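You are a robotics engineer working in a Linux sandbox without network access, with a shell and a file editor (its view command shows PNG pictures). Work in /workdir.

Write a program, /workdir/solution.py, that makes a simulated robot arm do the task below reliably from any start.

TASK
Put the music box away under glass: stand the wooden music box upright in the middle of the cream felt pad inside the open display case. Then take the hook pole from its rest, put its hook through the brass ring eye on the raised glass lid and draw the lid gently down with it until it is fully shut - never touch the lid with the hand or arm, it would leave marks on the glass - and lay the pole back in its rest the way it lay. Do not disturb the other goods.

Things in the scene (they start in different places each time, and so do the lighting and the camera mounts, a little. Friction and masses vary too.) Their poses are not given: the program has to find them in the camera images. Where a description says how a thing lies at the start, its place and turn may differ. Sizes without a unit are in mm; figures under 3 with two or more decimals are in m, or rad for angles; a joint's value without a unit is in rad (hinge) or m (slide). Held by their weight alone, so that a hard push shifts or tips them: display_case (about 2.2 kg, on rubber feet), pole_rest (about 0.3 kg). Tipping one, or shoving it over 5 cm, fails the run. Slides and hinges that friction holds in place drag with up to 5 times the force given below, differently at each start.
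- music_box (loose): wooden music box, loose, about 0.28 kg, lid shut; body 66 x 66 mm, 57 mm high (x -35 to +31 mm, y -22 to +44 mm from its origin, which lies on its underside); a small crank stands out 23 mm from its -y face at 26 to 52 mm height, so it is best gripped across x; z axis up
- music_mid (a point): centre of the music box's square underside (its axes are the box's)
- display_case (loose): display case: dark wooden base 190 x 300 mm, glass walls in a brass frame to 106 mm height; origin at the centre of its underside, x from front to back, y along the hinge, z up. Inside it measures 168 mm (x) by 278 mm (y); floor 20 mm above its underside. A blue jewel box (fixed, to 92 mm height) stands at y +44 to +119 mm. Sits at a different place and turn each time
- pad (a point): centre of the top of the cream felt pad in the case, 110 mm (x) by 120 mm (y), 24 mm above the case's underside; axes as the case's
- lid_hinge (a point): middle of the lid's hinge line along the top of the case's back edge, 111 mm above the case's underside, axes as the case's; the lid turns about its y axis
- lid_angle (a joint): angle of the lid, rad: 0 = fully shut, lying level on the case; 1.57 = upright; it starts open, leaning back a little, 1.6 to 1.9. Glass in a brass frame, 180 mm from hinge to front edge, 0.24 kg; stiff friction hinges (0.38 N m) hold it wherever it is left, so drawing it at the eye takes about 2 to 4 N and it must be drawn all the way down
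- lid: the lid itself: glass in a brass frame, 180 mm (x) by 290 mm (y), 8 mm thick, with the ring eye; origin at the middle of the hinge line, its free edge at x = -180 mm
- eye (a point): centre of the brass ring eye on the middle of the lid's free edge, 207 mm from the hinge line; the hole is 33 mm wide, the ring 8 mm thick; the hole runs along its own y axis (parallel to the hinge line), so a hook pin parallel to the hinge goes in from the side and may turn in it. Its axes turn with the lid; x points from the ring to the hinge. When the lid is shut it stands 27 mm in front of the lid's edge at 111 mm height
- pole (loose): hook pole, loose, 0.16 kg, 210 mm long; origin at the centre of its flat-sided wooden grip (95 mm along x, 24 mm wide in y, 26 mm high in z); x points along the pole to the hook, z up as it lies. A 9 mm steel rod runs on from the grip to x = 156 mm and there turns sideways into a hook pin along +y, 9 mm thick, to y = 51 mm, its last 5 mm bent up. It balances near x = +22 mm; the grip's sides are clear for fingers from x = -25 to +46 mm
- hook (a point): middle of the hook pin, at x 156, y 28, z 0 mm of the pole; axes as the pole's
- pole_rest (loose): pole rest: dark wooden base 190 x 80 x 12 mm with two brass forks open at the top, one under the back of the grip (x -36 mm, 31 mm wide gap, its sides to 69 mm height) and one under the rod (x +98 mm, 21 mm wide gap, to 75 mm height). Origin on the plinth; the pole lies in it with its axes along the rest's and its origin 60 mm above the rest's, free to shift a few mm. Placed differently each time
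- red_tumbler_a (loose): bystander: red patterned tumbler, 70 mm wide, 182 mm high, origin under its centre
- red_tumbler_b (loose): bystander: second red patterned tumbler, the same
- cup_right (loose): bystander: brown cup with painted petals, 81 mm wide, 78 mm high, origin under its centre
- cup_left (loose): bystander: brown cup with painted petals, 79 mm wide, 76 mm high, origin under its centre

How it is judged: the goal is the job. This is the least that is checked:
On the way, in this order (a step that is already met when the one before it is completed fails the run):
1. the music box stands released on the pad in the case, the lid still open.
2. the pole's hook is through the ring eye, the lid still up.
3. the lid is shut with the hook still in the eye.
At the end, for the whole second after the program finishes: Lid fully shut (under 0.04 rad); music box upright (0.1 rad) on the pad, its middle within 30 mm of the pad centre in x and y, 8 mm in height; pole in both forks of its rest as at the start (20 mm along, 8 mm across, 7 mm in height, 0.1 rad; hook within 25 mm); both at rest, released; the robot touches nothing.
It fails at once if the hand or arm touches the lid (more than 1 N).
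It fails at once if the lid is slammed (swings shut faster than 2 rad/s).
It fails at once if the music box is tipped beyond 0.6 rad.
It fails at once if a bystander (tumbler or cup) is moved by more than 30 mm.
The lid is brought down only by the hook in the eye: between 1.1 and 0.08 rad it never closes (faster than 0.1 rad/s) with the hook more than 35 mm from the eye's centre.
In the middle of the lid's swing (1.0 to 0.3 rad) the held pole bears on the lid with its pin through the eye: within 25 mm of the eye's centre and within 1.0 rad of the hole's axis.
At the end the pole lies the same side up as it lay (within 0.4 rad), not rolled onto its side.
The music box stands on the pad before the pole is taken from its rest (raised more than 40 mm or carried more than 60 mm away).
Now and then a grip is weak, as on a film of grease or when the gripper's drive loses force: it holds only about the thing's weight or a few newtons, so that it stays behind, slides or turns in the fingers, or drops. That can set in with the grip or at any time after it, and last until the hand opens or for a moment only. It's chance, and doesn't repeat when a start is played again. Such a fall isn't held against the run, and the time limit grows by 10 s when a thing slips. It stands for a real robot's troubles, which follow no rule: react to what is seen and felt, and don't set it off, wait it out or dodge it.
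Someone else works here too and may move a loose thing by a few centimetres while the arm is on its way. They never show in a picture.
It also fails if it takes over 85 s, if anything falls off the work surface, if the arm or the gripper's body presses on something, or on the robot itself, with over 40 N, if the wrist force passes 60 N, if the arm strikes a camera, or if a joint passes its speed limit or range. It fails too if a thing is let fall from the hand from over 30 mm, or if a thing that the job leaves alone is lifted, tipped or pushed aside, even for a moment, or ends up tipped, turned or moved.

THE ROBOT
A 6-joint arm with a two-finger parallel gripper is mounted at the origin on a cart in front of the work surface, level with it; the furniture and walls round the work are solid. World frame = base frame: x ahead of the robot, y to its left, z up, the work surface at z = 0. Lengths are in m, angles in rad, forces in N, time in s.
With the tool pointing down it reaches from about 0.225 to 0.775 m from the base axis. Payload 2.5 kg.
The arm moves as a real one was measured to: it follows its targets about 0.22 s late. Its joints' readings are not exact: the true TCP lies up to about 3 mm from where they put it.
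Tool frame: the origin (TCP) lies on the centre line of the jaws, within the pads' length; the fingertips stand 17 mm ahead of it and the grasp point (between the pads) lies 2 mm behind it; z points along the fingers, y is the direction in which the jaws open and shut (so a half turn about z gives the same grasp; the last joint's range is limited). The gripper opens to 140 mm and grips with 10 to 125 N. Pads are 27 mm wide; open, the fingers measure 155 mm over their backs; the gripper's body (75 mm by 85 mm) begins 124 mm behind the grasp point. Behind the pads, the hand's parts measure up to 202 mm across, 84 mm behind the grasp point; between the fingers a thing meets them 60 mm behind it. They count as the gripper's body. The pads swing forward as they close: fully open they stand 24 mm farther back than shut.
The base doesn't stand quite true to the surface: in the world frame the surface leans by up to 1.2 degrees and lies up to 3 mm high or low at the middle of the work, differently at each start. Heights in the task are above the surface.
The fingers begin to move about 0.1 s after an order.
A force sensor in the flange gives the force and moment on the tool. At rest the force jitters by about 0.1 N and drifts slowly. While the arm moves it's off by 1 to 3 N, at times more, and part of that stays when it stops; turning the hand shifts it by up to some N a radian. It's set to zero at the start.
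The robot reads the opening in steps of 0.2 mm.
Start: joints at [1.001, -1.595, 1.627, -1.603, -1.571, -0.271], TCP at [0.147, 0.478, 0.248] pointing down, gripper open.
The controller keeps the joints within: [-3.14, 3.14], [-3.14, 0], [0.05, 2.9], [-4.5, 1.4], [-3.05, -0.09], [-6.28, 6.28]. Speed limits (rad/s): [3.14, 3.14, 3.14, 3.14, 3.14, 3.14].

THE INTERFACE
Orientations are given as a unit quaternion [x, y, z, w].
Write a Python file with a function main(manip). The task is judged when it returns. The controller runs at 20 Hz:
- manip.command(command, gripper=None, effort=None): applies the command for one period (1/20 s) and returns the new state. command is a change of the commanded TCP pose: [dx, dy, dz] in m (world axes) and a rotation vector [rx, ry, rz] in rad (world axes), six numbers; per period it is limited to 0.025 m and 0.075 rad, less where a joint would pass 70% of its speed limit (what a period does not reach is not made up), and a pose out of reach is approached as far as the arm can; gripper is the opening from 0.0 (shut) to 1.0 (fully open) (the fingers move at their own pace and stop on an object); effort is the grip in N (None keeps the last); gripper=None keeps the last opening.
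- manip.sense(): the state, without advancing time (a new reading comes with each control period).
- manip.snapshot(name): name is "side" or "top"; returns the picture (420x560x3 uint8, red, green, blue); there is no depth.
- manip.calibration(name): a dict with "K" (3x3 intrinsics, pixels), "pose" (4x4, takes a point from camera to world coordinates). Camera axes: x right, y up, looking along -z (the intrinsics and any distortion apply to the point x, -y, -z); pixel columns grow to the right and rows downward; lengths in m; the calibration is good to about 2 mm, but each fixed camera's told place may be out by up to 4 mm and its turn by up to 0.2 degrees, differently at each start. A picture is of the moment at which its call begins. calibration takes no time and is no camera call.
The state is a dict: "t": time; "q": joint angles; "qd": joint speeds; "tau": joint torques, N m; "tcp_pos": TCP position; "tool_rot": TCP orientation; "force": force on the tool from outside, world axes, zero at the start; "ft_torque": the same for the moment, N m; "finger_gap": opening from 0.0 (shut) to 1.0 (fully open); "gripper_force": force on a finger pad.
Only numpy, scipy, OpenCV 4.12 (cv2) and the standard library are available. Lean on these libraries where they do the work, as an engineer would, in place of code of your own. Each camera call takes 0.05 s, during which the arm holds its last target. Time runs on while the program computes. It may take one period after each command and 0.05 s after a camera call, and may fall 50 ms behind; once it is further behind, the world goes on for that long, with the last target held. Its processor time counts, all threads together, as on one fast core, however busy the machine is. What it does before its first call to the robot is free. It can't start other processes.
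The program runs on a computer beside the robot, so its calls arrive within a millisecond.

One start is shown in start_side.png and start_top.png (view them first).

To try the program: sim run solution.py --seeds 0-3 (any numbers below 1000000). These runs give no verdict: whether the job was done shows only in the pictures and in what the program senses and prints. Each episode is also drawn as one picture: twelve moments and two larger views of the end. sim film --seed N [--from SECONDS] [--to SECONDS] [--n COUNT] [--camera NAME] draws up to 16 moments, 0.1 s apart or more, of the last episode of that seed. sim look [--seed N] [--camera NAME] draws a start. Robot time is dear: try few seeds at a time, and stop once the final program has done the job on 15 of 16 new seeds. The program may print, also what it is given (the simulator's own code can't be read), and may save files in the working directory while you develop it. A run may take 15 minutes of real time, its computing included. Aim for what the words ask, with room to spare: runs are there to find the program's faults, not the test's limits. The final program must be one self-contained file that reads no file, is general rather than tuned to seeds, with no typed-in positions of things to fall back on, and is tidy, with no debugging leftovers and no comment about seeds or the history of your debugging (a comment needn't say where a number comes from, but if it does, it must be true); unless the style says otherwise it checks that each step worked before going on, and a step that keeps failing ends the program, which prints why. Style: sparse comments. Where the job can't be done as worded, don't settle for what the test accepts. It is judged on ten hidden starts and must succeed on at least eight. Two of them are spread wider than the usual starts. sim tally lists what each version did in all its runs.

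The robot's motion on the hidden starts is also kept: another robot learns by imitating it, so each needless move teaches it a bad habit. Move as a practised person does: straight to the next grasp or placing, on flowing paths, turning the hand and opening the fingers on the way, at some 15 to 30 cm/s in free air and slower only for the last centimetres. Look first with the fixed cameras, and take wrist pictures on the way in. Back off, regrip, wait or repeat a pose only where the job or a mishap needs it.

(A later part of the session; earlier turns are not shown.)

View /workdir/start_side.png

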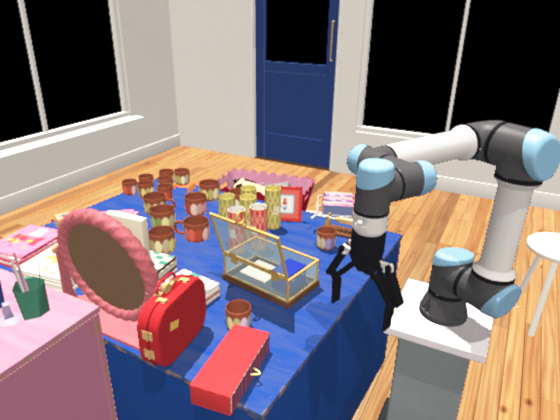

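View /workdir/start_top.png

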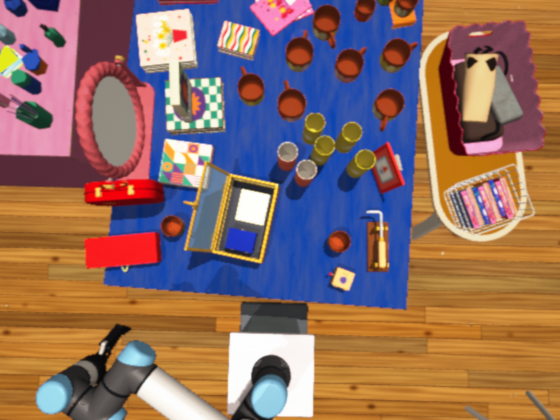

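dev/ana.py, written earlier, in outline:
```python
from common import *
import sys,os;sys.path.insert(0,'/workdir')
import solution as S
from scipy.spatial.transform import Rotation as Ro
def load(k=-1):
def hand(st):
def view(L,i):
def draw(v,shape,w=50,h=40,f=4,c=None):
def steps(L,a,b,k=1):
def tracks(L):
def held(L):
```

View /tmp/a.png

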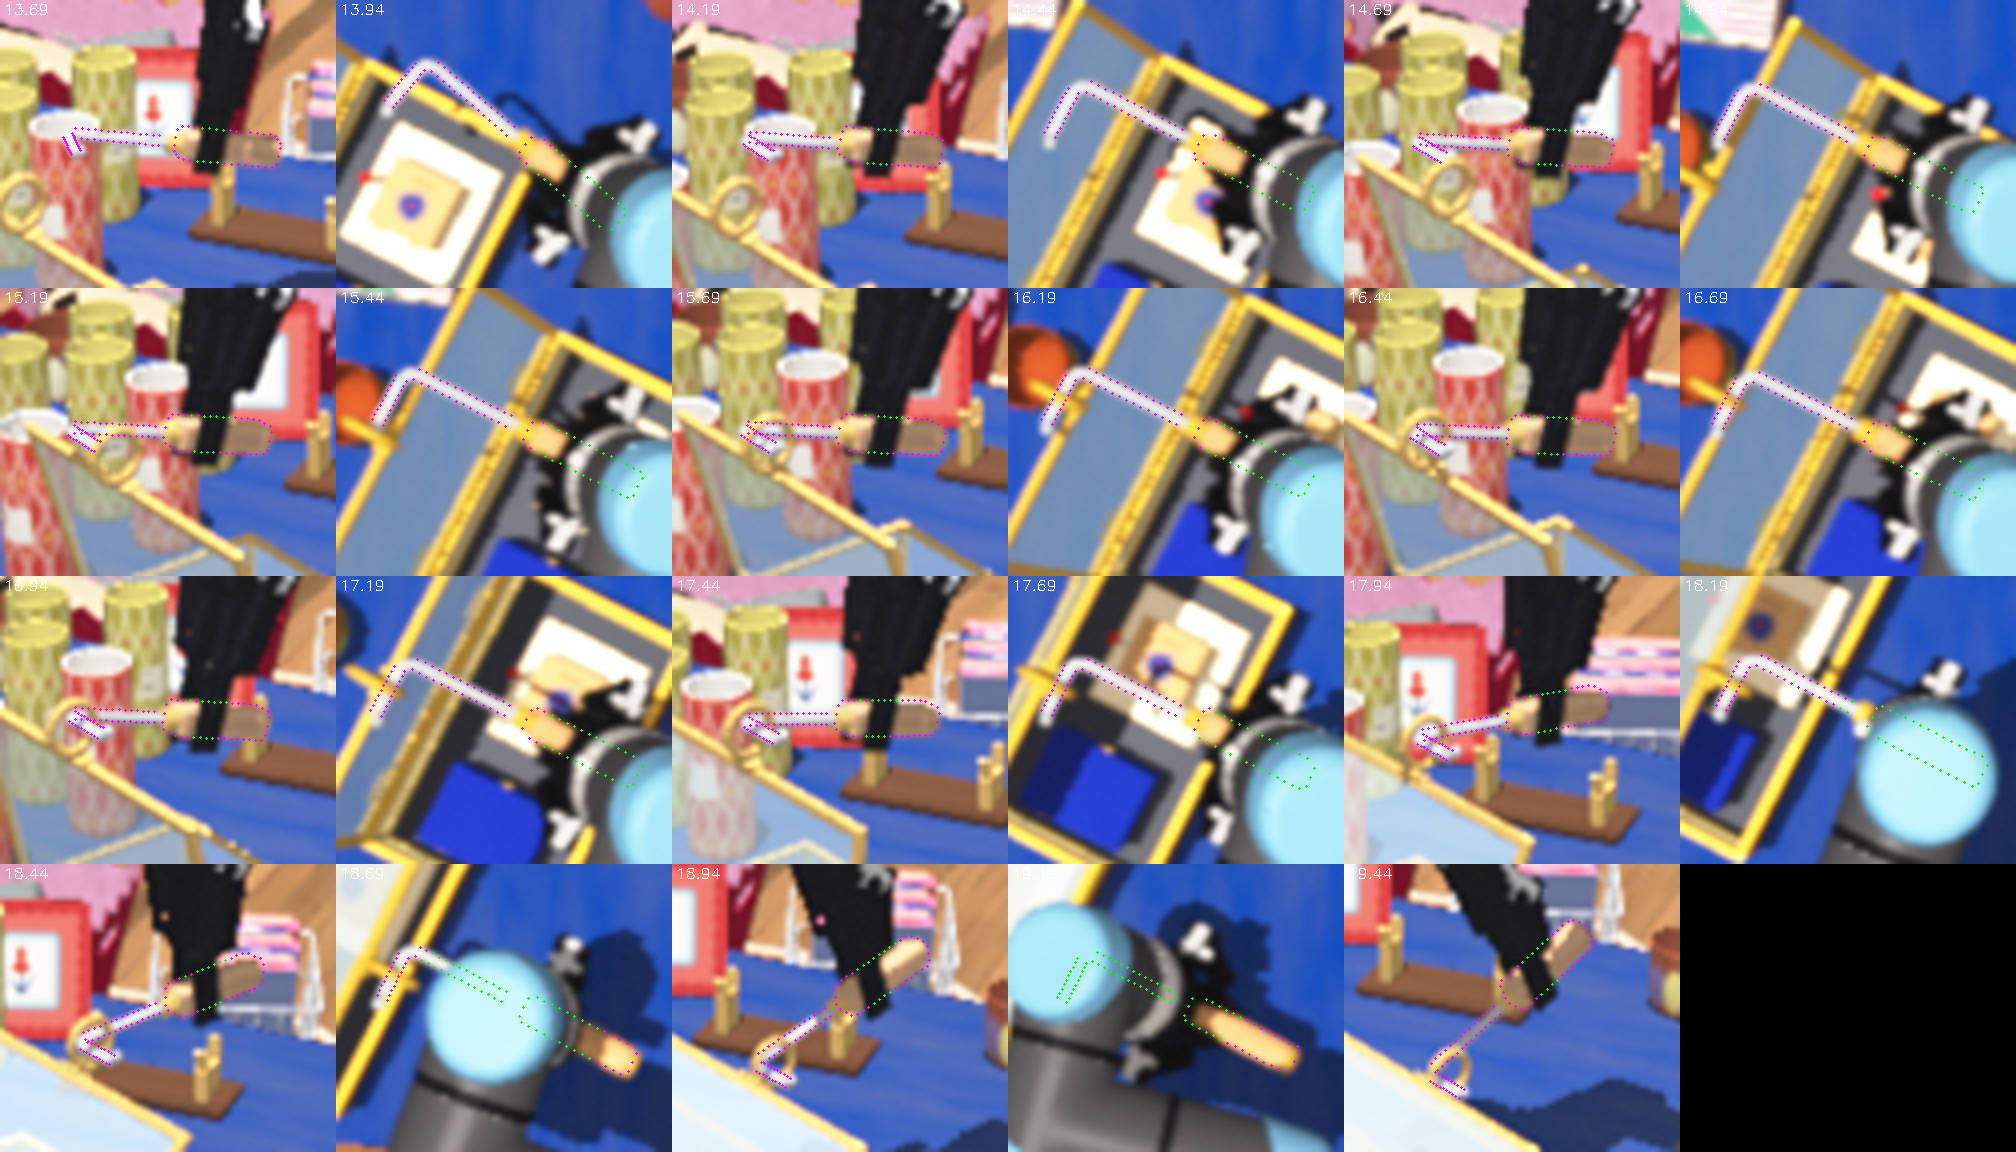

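```bash
cd /workdir; time sim run dev/logged.py --seeds 1-6
```

```text
seed 1: ran (25.53 s, 0.73 s of it while the program computed)
  peaks (forces smoothed over 0.04 s; joint_speed as a share of its limit): {'wrist_N': 27.83, 'joint_speed': 0.29}
  printed:
    10.73 box checks [None, None, np.True_] None
    15.13 hook in: None
    18.78 lid: touch [0.0093] 0.64540136
    22.83 lay: touch [ 0.0006 -0.0007 -0.0008 -0.0025 -0.0024  0.001 ]
    24.18 done
    /workdir/data/run_21493741.pkl pick_box@0.8 place_box@4.5 pick_pole@7.8 hook_in@11.1 draw_lid@15.1 lay_pole@18.8
seed 2: ran (26.1 s, 0.7 s of it while the program computed)
  peaks (forces smoothed over 0.04 s; joint_speed as a share of its limit): {'wrist_N': 14.27, 'joint_speed': 0.3}; upsets: ['music_box was moved 19 mm at 3.1 s']
  printed:
    3.20 music box not gripped: moved
    11.35 box checks [None, None, np.True_] None
    15.90 hook in: None
    19.65 lid: touch [0.0044] 0.703906
    23.45 lay: touch [ 0.0004 -0.0004 -0.0006 -0.0009  0.0017  0.0002]
    24.80 done
    /workdir/data/run_21498740.pkl pick_box@0.8 place_box@5.0 pick_pole@8.3 hook_in@11.8 draw_lid@15.9 lay_pole@19.6
seed 3: ran (29.89 s, 0.74 s of it while the program computed)
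  peaks (forces smoothed over 0.04 s; joint_speed as a share of its limit): {'wrist_N': 43.64, 'joint_speed': 0.4}; upsets: ['music_box was moved 25 mm at 3.0 s']
  printed:
    3.08 music box not gripped: moved
    11.83 box checks [None, None, np.True_] None
    12.98 hook in: lost
    23.78 lid: None [-0.0513] 0.4757704
    27.08 lay: touch [-0.0002 -0.001   0.0129 -0.0045 -0.0041  0.001 ]
    28.53 done
    /workdir/data/run_21494700.pkl pick_box@0.8 place_box@5.2 pick_pole@8.5 hook_in@12.2 draw_lid@13.0 lay_pole@23.8
seed 4: ran (26.66 s, 0.71 s of it while the program computed)
  peaks (forces smoothed over 0.04 s; joint_speed as a share of its limit): {'wrist_N': 28.92, 'joint_speed': 0.37}
  printed:
    1.76 music box not gripped: moved
    2.26 music box not gripped: moved
    2.91 music box not gripped: moved
    3.16 music box not gripped: moved
    4.16 music box not gripped: moved
    12.46 box checks [None, None, np.True_] None
    16.81 hook in: None
    20.51 lid: touch [0.0061] 0.7283545
    24.01 lay: touch [-0.0004 -0.0008 -0.0002 -0.0014 -0.003  -0.0002]
    25.36 done
    /workdir/data/run_21495041.pkl pick_box@0.8 place_box@5.9 pick_pole@9.3 hook_in@12.9 draw_lid@16.8 lay_pole@20.5
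seed 5: ran (26.3 s, 0.7 s of it while the program computed)
  peaks (forces smoothed over 0.04 s; joint_speed as a share of its limit): {'wrist_N': 23.98, 'joint_speed': 0.48}
  printed:
    11.40 box checks [None, None, None, None, np.True_] None
    16.20 hook in: None
    19.60 lid: touch [0.0053] 0.6468861
    23.65 lay: touch [ 0.0004 -0.0004 -0.002  -0.0018 -0.003   0.    ]
    25.00 done
    /workdir/data/run_21500514.pkl pick_box@0.8 place_box@4.9 pick_pole@8.4 hook_in@11.8 draw_lid@16.2 lay_pole@19.6
seed 6: ran (25.39 s, 0.79 s of it while the program computed)
  peaks (forces smoothed over 0.04 s; joint_speed as a share of its limit): {'wrist_N': 28.13, 'joint_speed': 0.29}
  printed:
    10.99 box checks [None, None, None, None, np.True_] None
    15.14 hook in: None
    19.09 lid: touch [0.0064] 0.6771967
    22.74 lay: touch [ 0.0007 -0.0005  0.0008 -0.0017 -0.0019 -0.0005]
    24.09 done
    /workdir/data/run_21501061.pkl pick_box@0.8 place_box@4.7 pick_pole@8.2 hook_in@11.4 draw_lid@15.1 lay_pole@19.1
seed 1 drawn, picture: /workdir/pics/film_33_1.png
seed 2 drawn, picture: /workdir/pics/film_33_2.png
seed 3 drawn, picture: /workdir/pics/film_33_3.png
seed 4 drawn, picture: /workdir/pics/film_33_4.png
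seed 5 drawn, picture: /workdir/pics/film_33_5.png
seed 6 drawn, picture: /workdir/pics/film_33_6.png
6 run

real	2m37.430s
user	0m0.032s
sys	0m0.003s
```

```bash
cd /workdir/dev; python3 -c "
from ana import *
L=load(21494700);steps(L,11.5,13.1);L['track']=[t for t in L['track'] if t[0]<13];tracks(L)
ims=[draw(view(L,t[1]),S.placed(S.LOADED_REST,S.frame(t[4][:3],t[4][3]))) for t in L['track'] if t[3]==264][-4:]
ims+=[draw(view(L,i),S.placed(S.LOADED_REST,S.frame([.567,-.313,-.009],-.11))) for i,s in enumerate(L['snaps']) if 12<s[1]['t']<13.6][:4]
while len(ims)<8: ims.append(ims[0]*0)
print();L=load(21495041);L['track']=[t for t in L['track'] if t[0]<5.5];tracks(L)
sheet(ims+[draw(view(L,t[1]),S.placed(S.BOX,S.frame(t[4][:3],t[4][3]))) for t in L['track'] if t[3]==116][:16],4,'/tmp/a.png')
L=load(21498740);print();steps(L,3.0,3.2)"
```

View /tmp/a.png

```text
11.53 [ 0.02 -0.   -0.8 ] [ 562.47 -275.35   76.76] [0.09 0.   0.  ] gap 70.1 gf 0 [-0.18 -1.96 -0.32] [-0.03 -0.   -0.01]
11.58 [ 0.01 -0.    0.3 ] [ 562.43 -275.34   72.94] [0.09 0.   0.  ] gap 70.1 gf 0 [-0.05 -2.05 -0.36] [-0.04 -0.01 -0.02]
11.68 [ 0.01 -0.    0.73] [ 562.42 -275.35   67.93] [0.09 0.   0.  ] gap 70.1 gf 0 [ 0.28 -2.34 -1.  ] [-0.04  0.   -0.02]
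11.73 [ 0.  -0.   0.2] [ 562.39 -275.32   66.54] [0.08 0.   0.  ] gap 70.1 gf 0 [ 0.26 -2.29 -1.04] [-0.04  0.   -0.02]
11.78 [ 0. -0. -0.] [ 562.4  -275.33   65.76] [0.08 0.   0.  ] gap 70.1 gf 0 [-0.2  -2.61 -0.63] [-0.03 -0.01 -0.01]
11.83 [ 0. -0. -0.] [ 562.42 -275.34   65.36] [0.08 0.   0.  ] gap 70.1 gf 0 [ 0.1  -2.6  -0.63] [-0.03  0.   -0.02]
11.88 [0. 0. 0.] [ 562.44 -275.36   65.15] [0.08 0.   0.  ] gap 70.1 gf 0 [ 0.44 -2.25 -0.33] [-0.04 -0.   -0.02]
11.93 [0. 0. 0.] [ 562.45 -275.36   65.03] [0.08 0.   0.  ] gap 70.1 gf 0 [ 0.71 -2.27 -0.62] [-0.03 -0.   -0.02]
11.98 [0. 0. 0.] [ 562.46 -275.37   64.96] [0.08 0.   0.  ] gap 60.1 gf 0 [ 0.73 -2.08 -0.73] [-0.03 -0.01 -0.01]
12.03 [0. 0. 0.] [ 562.47 -275.36   64.91] [0.08 0.   0.  ] gap 47.6 gf 0 [ 0.4  -2.3  -0.64] [-0.04 -0.   -0.02]
12.08 [0. 0. 0.] [ 562.46 -275.38   64.89] [0.08 0.   0.  ] gap 35.2 gf 0 [ 0.31 -2.19 -0.55] [-0.03 -0.   -0.02]
12.13 [0. 0. 0.] [ 562.49 -275.37   64.89] [ 0.08 -0.   -0.  ] gap 22.9 gf 21 [-0.75 -1.83 13.91] [0.15 0.71 0.22]
12.18 [0. 0. 0.] [ 562.76 -275.61   65.54] [ 0.08 -0.   -0.  ] gap 18.3 gf 123 [-0.53 -1.7   6.94] [0.18 0.41 0.1 ]
12.23 [0. 0. 0.] [ 562.76 -275.61   65.52] [ 0.08 -0.   -0.  ] gap 18.3 gf 123 [-0.74 -1.84  7.29] [0.21 0.42 0.12]
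12.28 [0.   0.   0.63] [ 562.75 -275.61   65.52] [ 0.08 -0.   -0.  ] gap 18.3 gf 123 [-0.49 -1.77  7.01] [0.2  0.42 0.12]
12.33 [ 0.   -0.    1.44] [ 562.76 -275.6    65.55] [ 0.08 -0.   -0.  ] gap 18.3 gf 123 [ 0.53 -1.    6.94] [0.34 0.07 0.15]
12.38 [-0.    0.    2.65] [ 562.74 -275.53   65.65] [ 0.08 -0.   -0.  ] gap 18.3 gf 123 [ 1.11 -2.08  2.  ] [ 0.01 -0.23  0.06]
12.43 [ 0.  -0.   3.9] [ 562.49 -275.33   65.79] [ 0.08 -0.   -0.  ] gap 22.8 gf 28 [ 0.22 -2.13 -2.63] [-0.02  0.02 -0.02]
12.48 [-0.   0.   4.9] [ 562.34 -275.26   66.68] [0.08 0.   0.  ] gap 23.7 gf 7 [ 0.38 -2.03 -2.  ] [-0.02 -0.   -0.01]
12.53 [0.   0.   5.46] [ 562.34 -275.27   68.56] [0.08 0.   0.  ] gap 23.7 gf 5 [ 0.17 -1.93 -1.47] [ 0.02  0.01 -0.02]
12.58 [-0.02  0.23  5.6 ] [ 562.36 -275.28   71.3 ] [0.08 0.   0.  ] gap 23.7 gf 4 [ 0.69 -1.79 -2.29] [ 0.04  0.01 -0.01]
12.63 [-0.29  3.04  8.38] [ 562.39 -275.26   74.85] [0.08 0.   0.  ] gap 23.7 gf 4 [ 0.63 -2.29 -1.75] [ 0.04 -0.01 -0.02]
12.73 [-0.77  8.16  8.87] [ 562.45 -274.56   84.1 ] [ 0.08 -0.    0.  ] gap 23.7 gf 3 [ 0.63 -2.48 -0.91] [-0.15 -0.01 -0.02]
12.78 [-0.89  9.45  6.53] [ 562.39 -273.48   88.84] [ 0.09 -0.   -0.  ] gap 18.0 gf 0 [-0.03 -3.12 -1.06] [-0.18  0.   -0.02]
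12.83 [-1.12 11.87  6.92] [ 562.12 -270.77   93.96] [ 0.1 -0.  -0. ] gap 1.4 gf 0 [ 0.35 -3.92 -1.25] [-0.17 -0.02 -0.02]
12.88 [  1.74 -17.89 -16.64] [ 561.69 -266.13   99.58] [ 0.12 -0.01 -0.  ] gap 0.0 gf 0 [ 0.71 -2.87 -1.61] [-0.15  0.03 -0.02]
12.93 [  1.   -10.25  -9.53] [ 561.52 -261.43  104.53] [ 0.13 -0.01 -0.  ] gap 0.0 gf 0 [0.44 0.73 1.46] [ 0.3   0.09 -0.  ]
12.98 [0. 0. 0.] [ 561.64 -260.4   105.8 ] [ 0.14 -0.02 -0.  ] gap 0.0 gf 0 [ 0.44 -0.66  0.9 ] [ 0.22  0.09 -0.02]
13.03 [-0.15  0.72  0.35] [ 561.68 -262.03  103.83] [ 0.13 -0.01 -0.  ] gap 0.0 gf 0 [ 0.56 -1.77 -0.09] [ 0.01  0.03 -0.01]
0.05 top 116 [ 541.62 -161.33    1.18    0.42] False (0.6, 1.0)
0.05 side 116 [ 541.62 -161.33    1.18    0.42] False (0.37, 1.0)
0.05 top 264 [ 538.91 -277.38    0.67    0.12] False (0.67, 1.0)
0.05 side 264 [ 538.77 -277.47    2.2     0.1 ] False (0.52, 0.99)
1.53 top 116 [ 541.65 -161.27    1.21    0.42] False (0.58, 1.0)
1.78 side 116 [ 541.65 -161.27    1.21    0.42] False (0.37, 1.0)
2.03 top 116 [ 541.64 -161.23    1.23    0.42] False (0.6, 1.0)
2.28 side 116 [ 541.64 -161.23    1.23    0.42] False (0.37, 1.0)
2.53 top 116 [ 541.64 -161.2     1.26    0.42] False (0.59, 1.0)
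2.78 side 116 [ 541.64 -161.2     1.26    0.42] False (0.37, 1.0)
3.03 top 116 [ 528.7  -139.55    1.28    0.42] True (0.6, 1.0)
3.23 top 116 [ 528.73 -139.51    1.31    0.42] False (0.6, 1.0)
3.48 side 116 [ 528.73 -139.48    0.1     0.42] False (0.44, 1.0)
3.73 top 116 [ 528.73 -139.48    0.1     0.42] False (0.02, 0.46)
3.98 side 116 [ 528.73 -139.48    0.1     0.42] False (0.37, 1.0)
4.23 top 116 [ 528.73 -139.48    0.1     0.42] False (0.11, 0.25)
4.48 side 116 [ 528.73 -139.48    0.1     0.42] False (0.34, 1.0)
5.98 top 120 [476.23 164.48   0.89   1.3   -0.01  -0.02   1.63] False (0.64, 1.0)
6.43 side 120 [476.26 164.63   0.87   1.3   -0.01  -0.02   1.63] False (0.55, 1.0)
6.88 top 120 [476.26 164.63   0.87   1.3   -0.01  -0.02   1.63] False (0.6, 0.6)
7.33 side 120 [476.3  164.79   0.82   1.3   -0.01  -0.02   1.62] False (0.52, 0.97)
7.78 top 120 [476.25 164.73   0.82   1.3   -0.01  -0.02   1.63] False (0.63, 0.67)
9.58 top 116 [521.53 141.76  25.6   -0.27] False (0.35, 0.62)
9.58 top 264 [ 538.62 -277.09    2.07    0.12] False (0.67, 1.0)
9.83 side 116 [521.53 141.76  25.6   -0.27] False (0.33, 1.0)
9.83 side 264 [ 539.01 -277.15    2.19    0.11] False (0.55, 0.72)
10.08 top 116 [522.29 140.91  25.55  -0.27] False (0.51, 1.0)
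10.08 top 264 [ 538.78 -277.08    2.06    0.12] False (0.67, 1.0)
10.33 side 264 [ 538.72 -277.48    2.27    0.1 ] False (0.58, 0.95)
10.58 top 264 [ 538.72 -277.48    2.27    0.1 ] False (0.71, 0.45)
10.83 side 264 [ 538.45 -277.5     2.15    0.09] False (0.57, 1.0)
11.08 top 264 [ 538.45 -277.5     2.15    0.09] False (0.66, 0.43)
11.33 side 264 [ 538.55 -277.33    1.97    0.08] False (0.5, 0.96)
11.58 top 264 [ 538.55 -277.33    1.97    0.08] False (0.68, 0.45)
12.63 top 120 [476.29 164.57   0.81   1.3   -0.01  -0.02   1.63] False (0.64, 1.0)

0.05 top 116 [ 455.67 -130.06    1.26    0.07] False (0.66, 1.0)
0.05 side 116 [ 455.67 -130.06    1.26    0.07] False (0.41, 0.88)
0.05 top 264 [ 557.57 -238.99   -0.01    0.18] False (0.75, 1.0)
0.05 side 264 [ 557.96 -238.8    -1.06    0.18] False (0.57, 1.0)
1.46 top 116 [ 455.72 -130.02    1.29    3.21] False (0.67, 1.0)
1.71 side 116 [ 453.32 -124.51    1.32    2.99] True (0.49, 0.61)
2.21 top 116 [ 455.73 -129.83    1.35    3.27] True (0.64, 1.0)
2.61 top 116 [ 455.65 -129.86    1.39    3.27] False (0.63, 1.0)
2.86 side 116 [ 459.32 -126.07    1.42    3.26] True (0.68, 0.89)
3.11 top 116 [ 455.54 -129.95    1.45    3.26] True (0.64, 1.0)
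3.36 top 116 [ 455.55 -129.94    1.48    3.26] False (0.64, 1.0)
3.61 side 116 [ 455.55 -129.94    1.48    3.26] False (0.41, 1.0)
3.86 top 116 [ 455.55 -129.94    1.48    3.26] False (0.61, 0.54)
4.11 side 116 [ 459.24 -125.43    1.49    3.26] True (0.62, 1.0)
4.31 top 116 [ 459.24 -125.43    1.49    3.26] False (0.3, 0.38)
4.56 side 116 [ 459.29 -125.41    1.38    3.26] False (0.6, 1.0)
4.81 top 116 [ 459.29 -125.41    1.38    3.26] False (0.21, 0.33)
5.06 side 116 [ 459.29 -125.47    1.42    3.26] False (0.59, 1.0)

3.00 [ 14.53 -10.44 -10.98] [390.13  35.44 189.9 ] [ 0.42 -0.   -0.  ] gap 104.0 gf 0 [-0.68 -2.45  0.42] [-0.11 -0.14 -0.04]
3.05 [ 9.67 -6.99 -7.28] [399.1   28.54 183.27] [ 0.4  0.  -0. ] gap 104.0 gf 0 [-2.13 -2.04  0.7 ] [ 0.03  0.04 -0.04]
3.10 [ 9.68 -6.98 -7.28] [408.56  21.55 176.43] [ 0.38 -0.   -0.  ] gap 104.0 gf 0 [-1.53 -0.79 -0.2 ] [ 0.01 -0.   -0.02]
3.15 [ 14.15 -10.17 -10.92] [418.21  14.47 169.3 ] [ 0.36 -0.   -0.  ] gap 104.0 gf 0 [-1.08 -1.68  1.06] [ 0.   -0.   -0.03]
```

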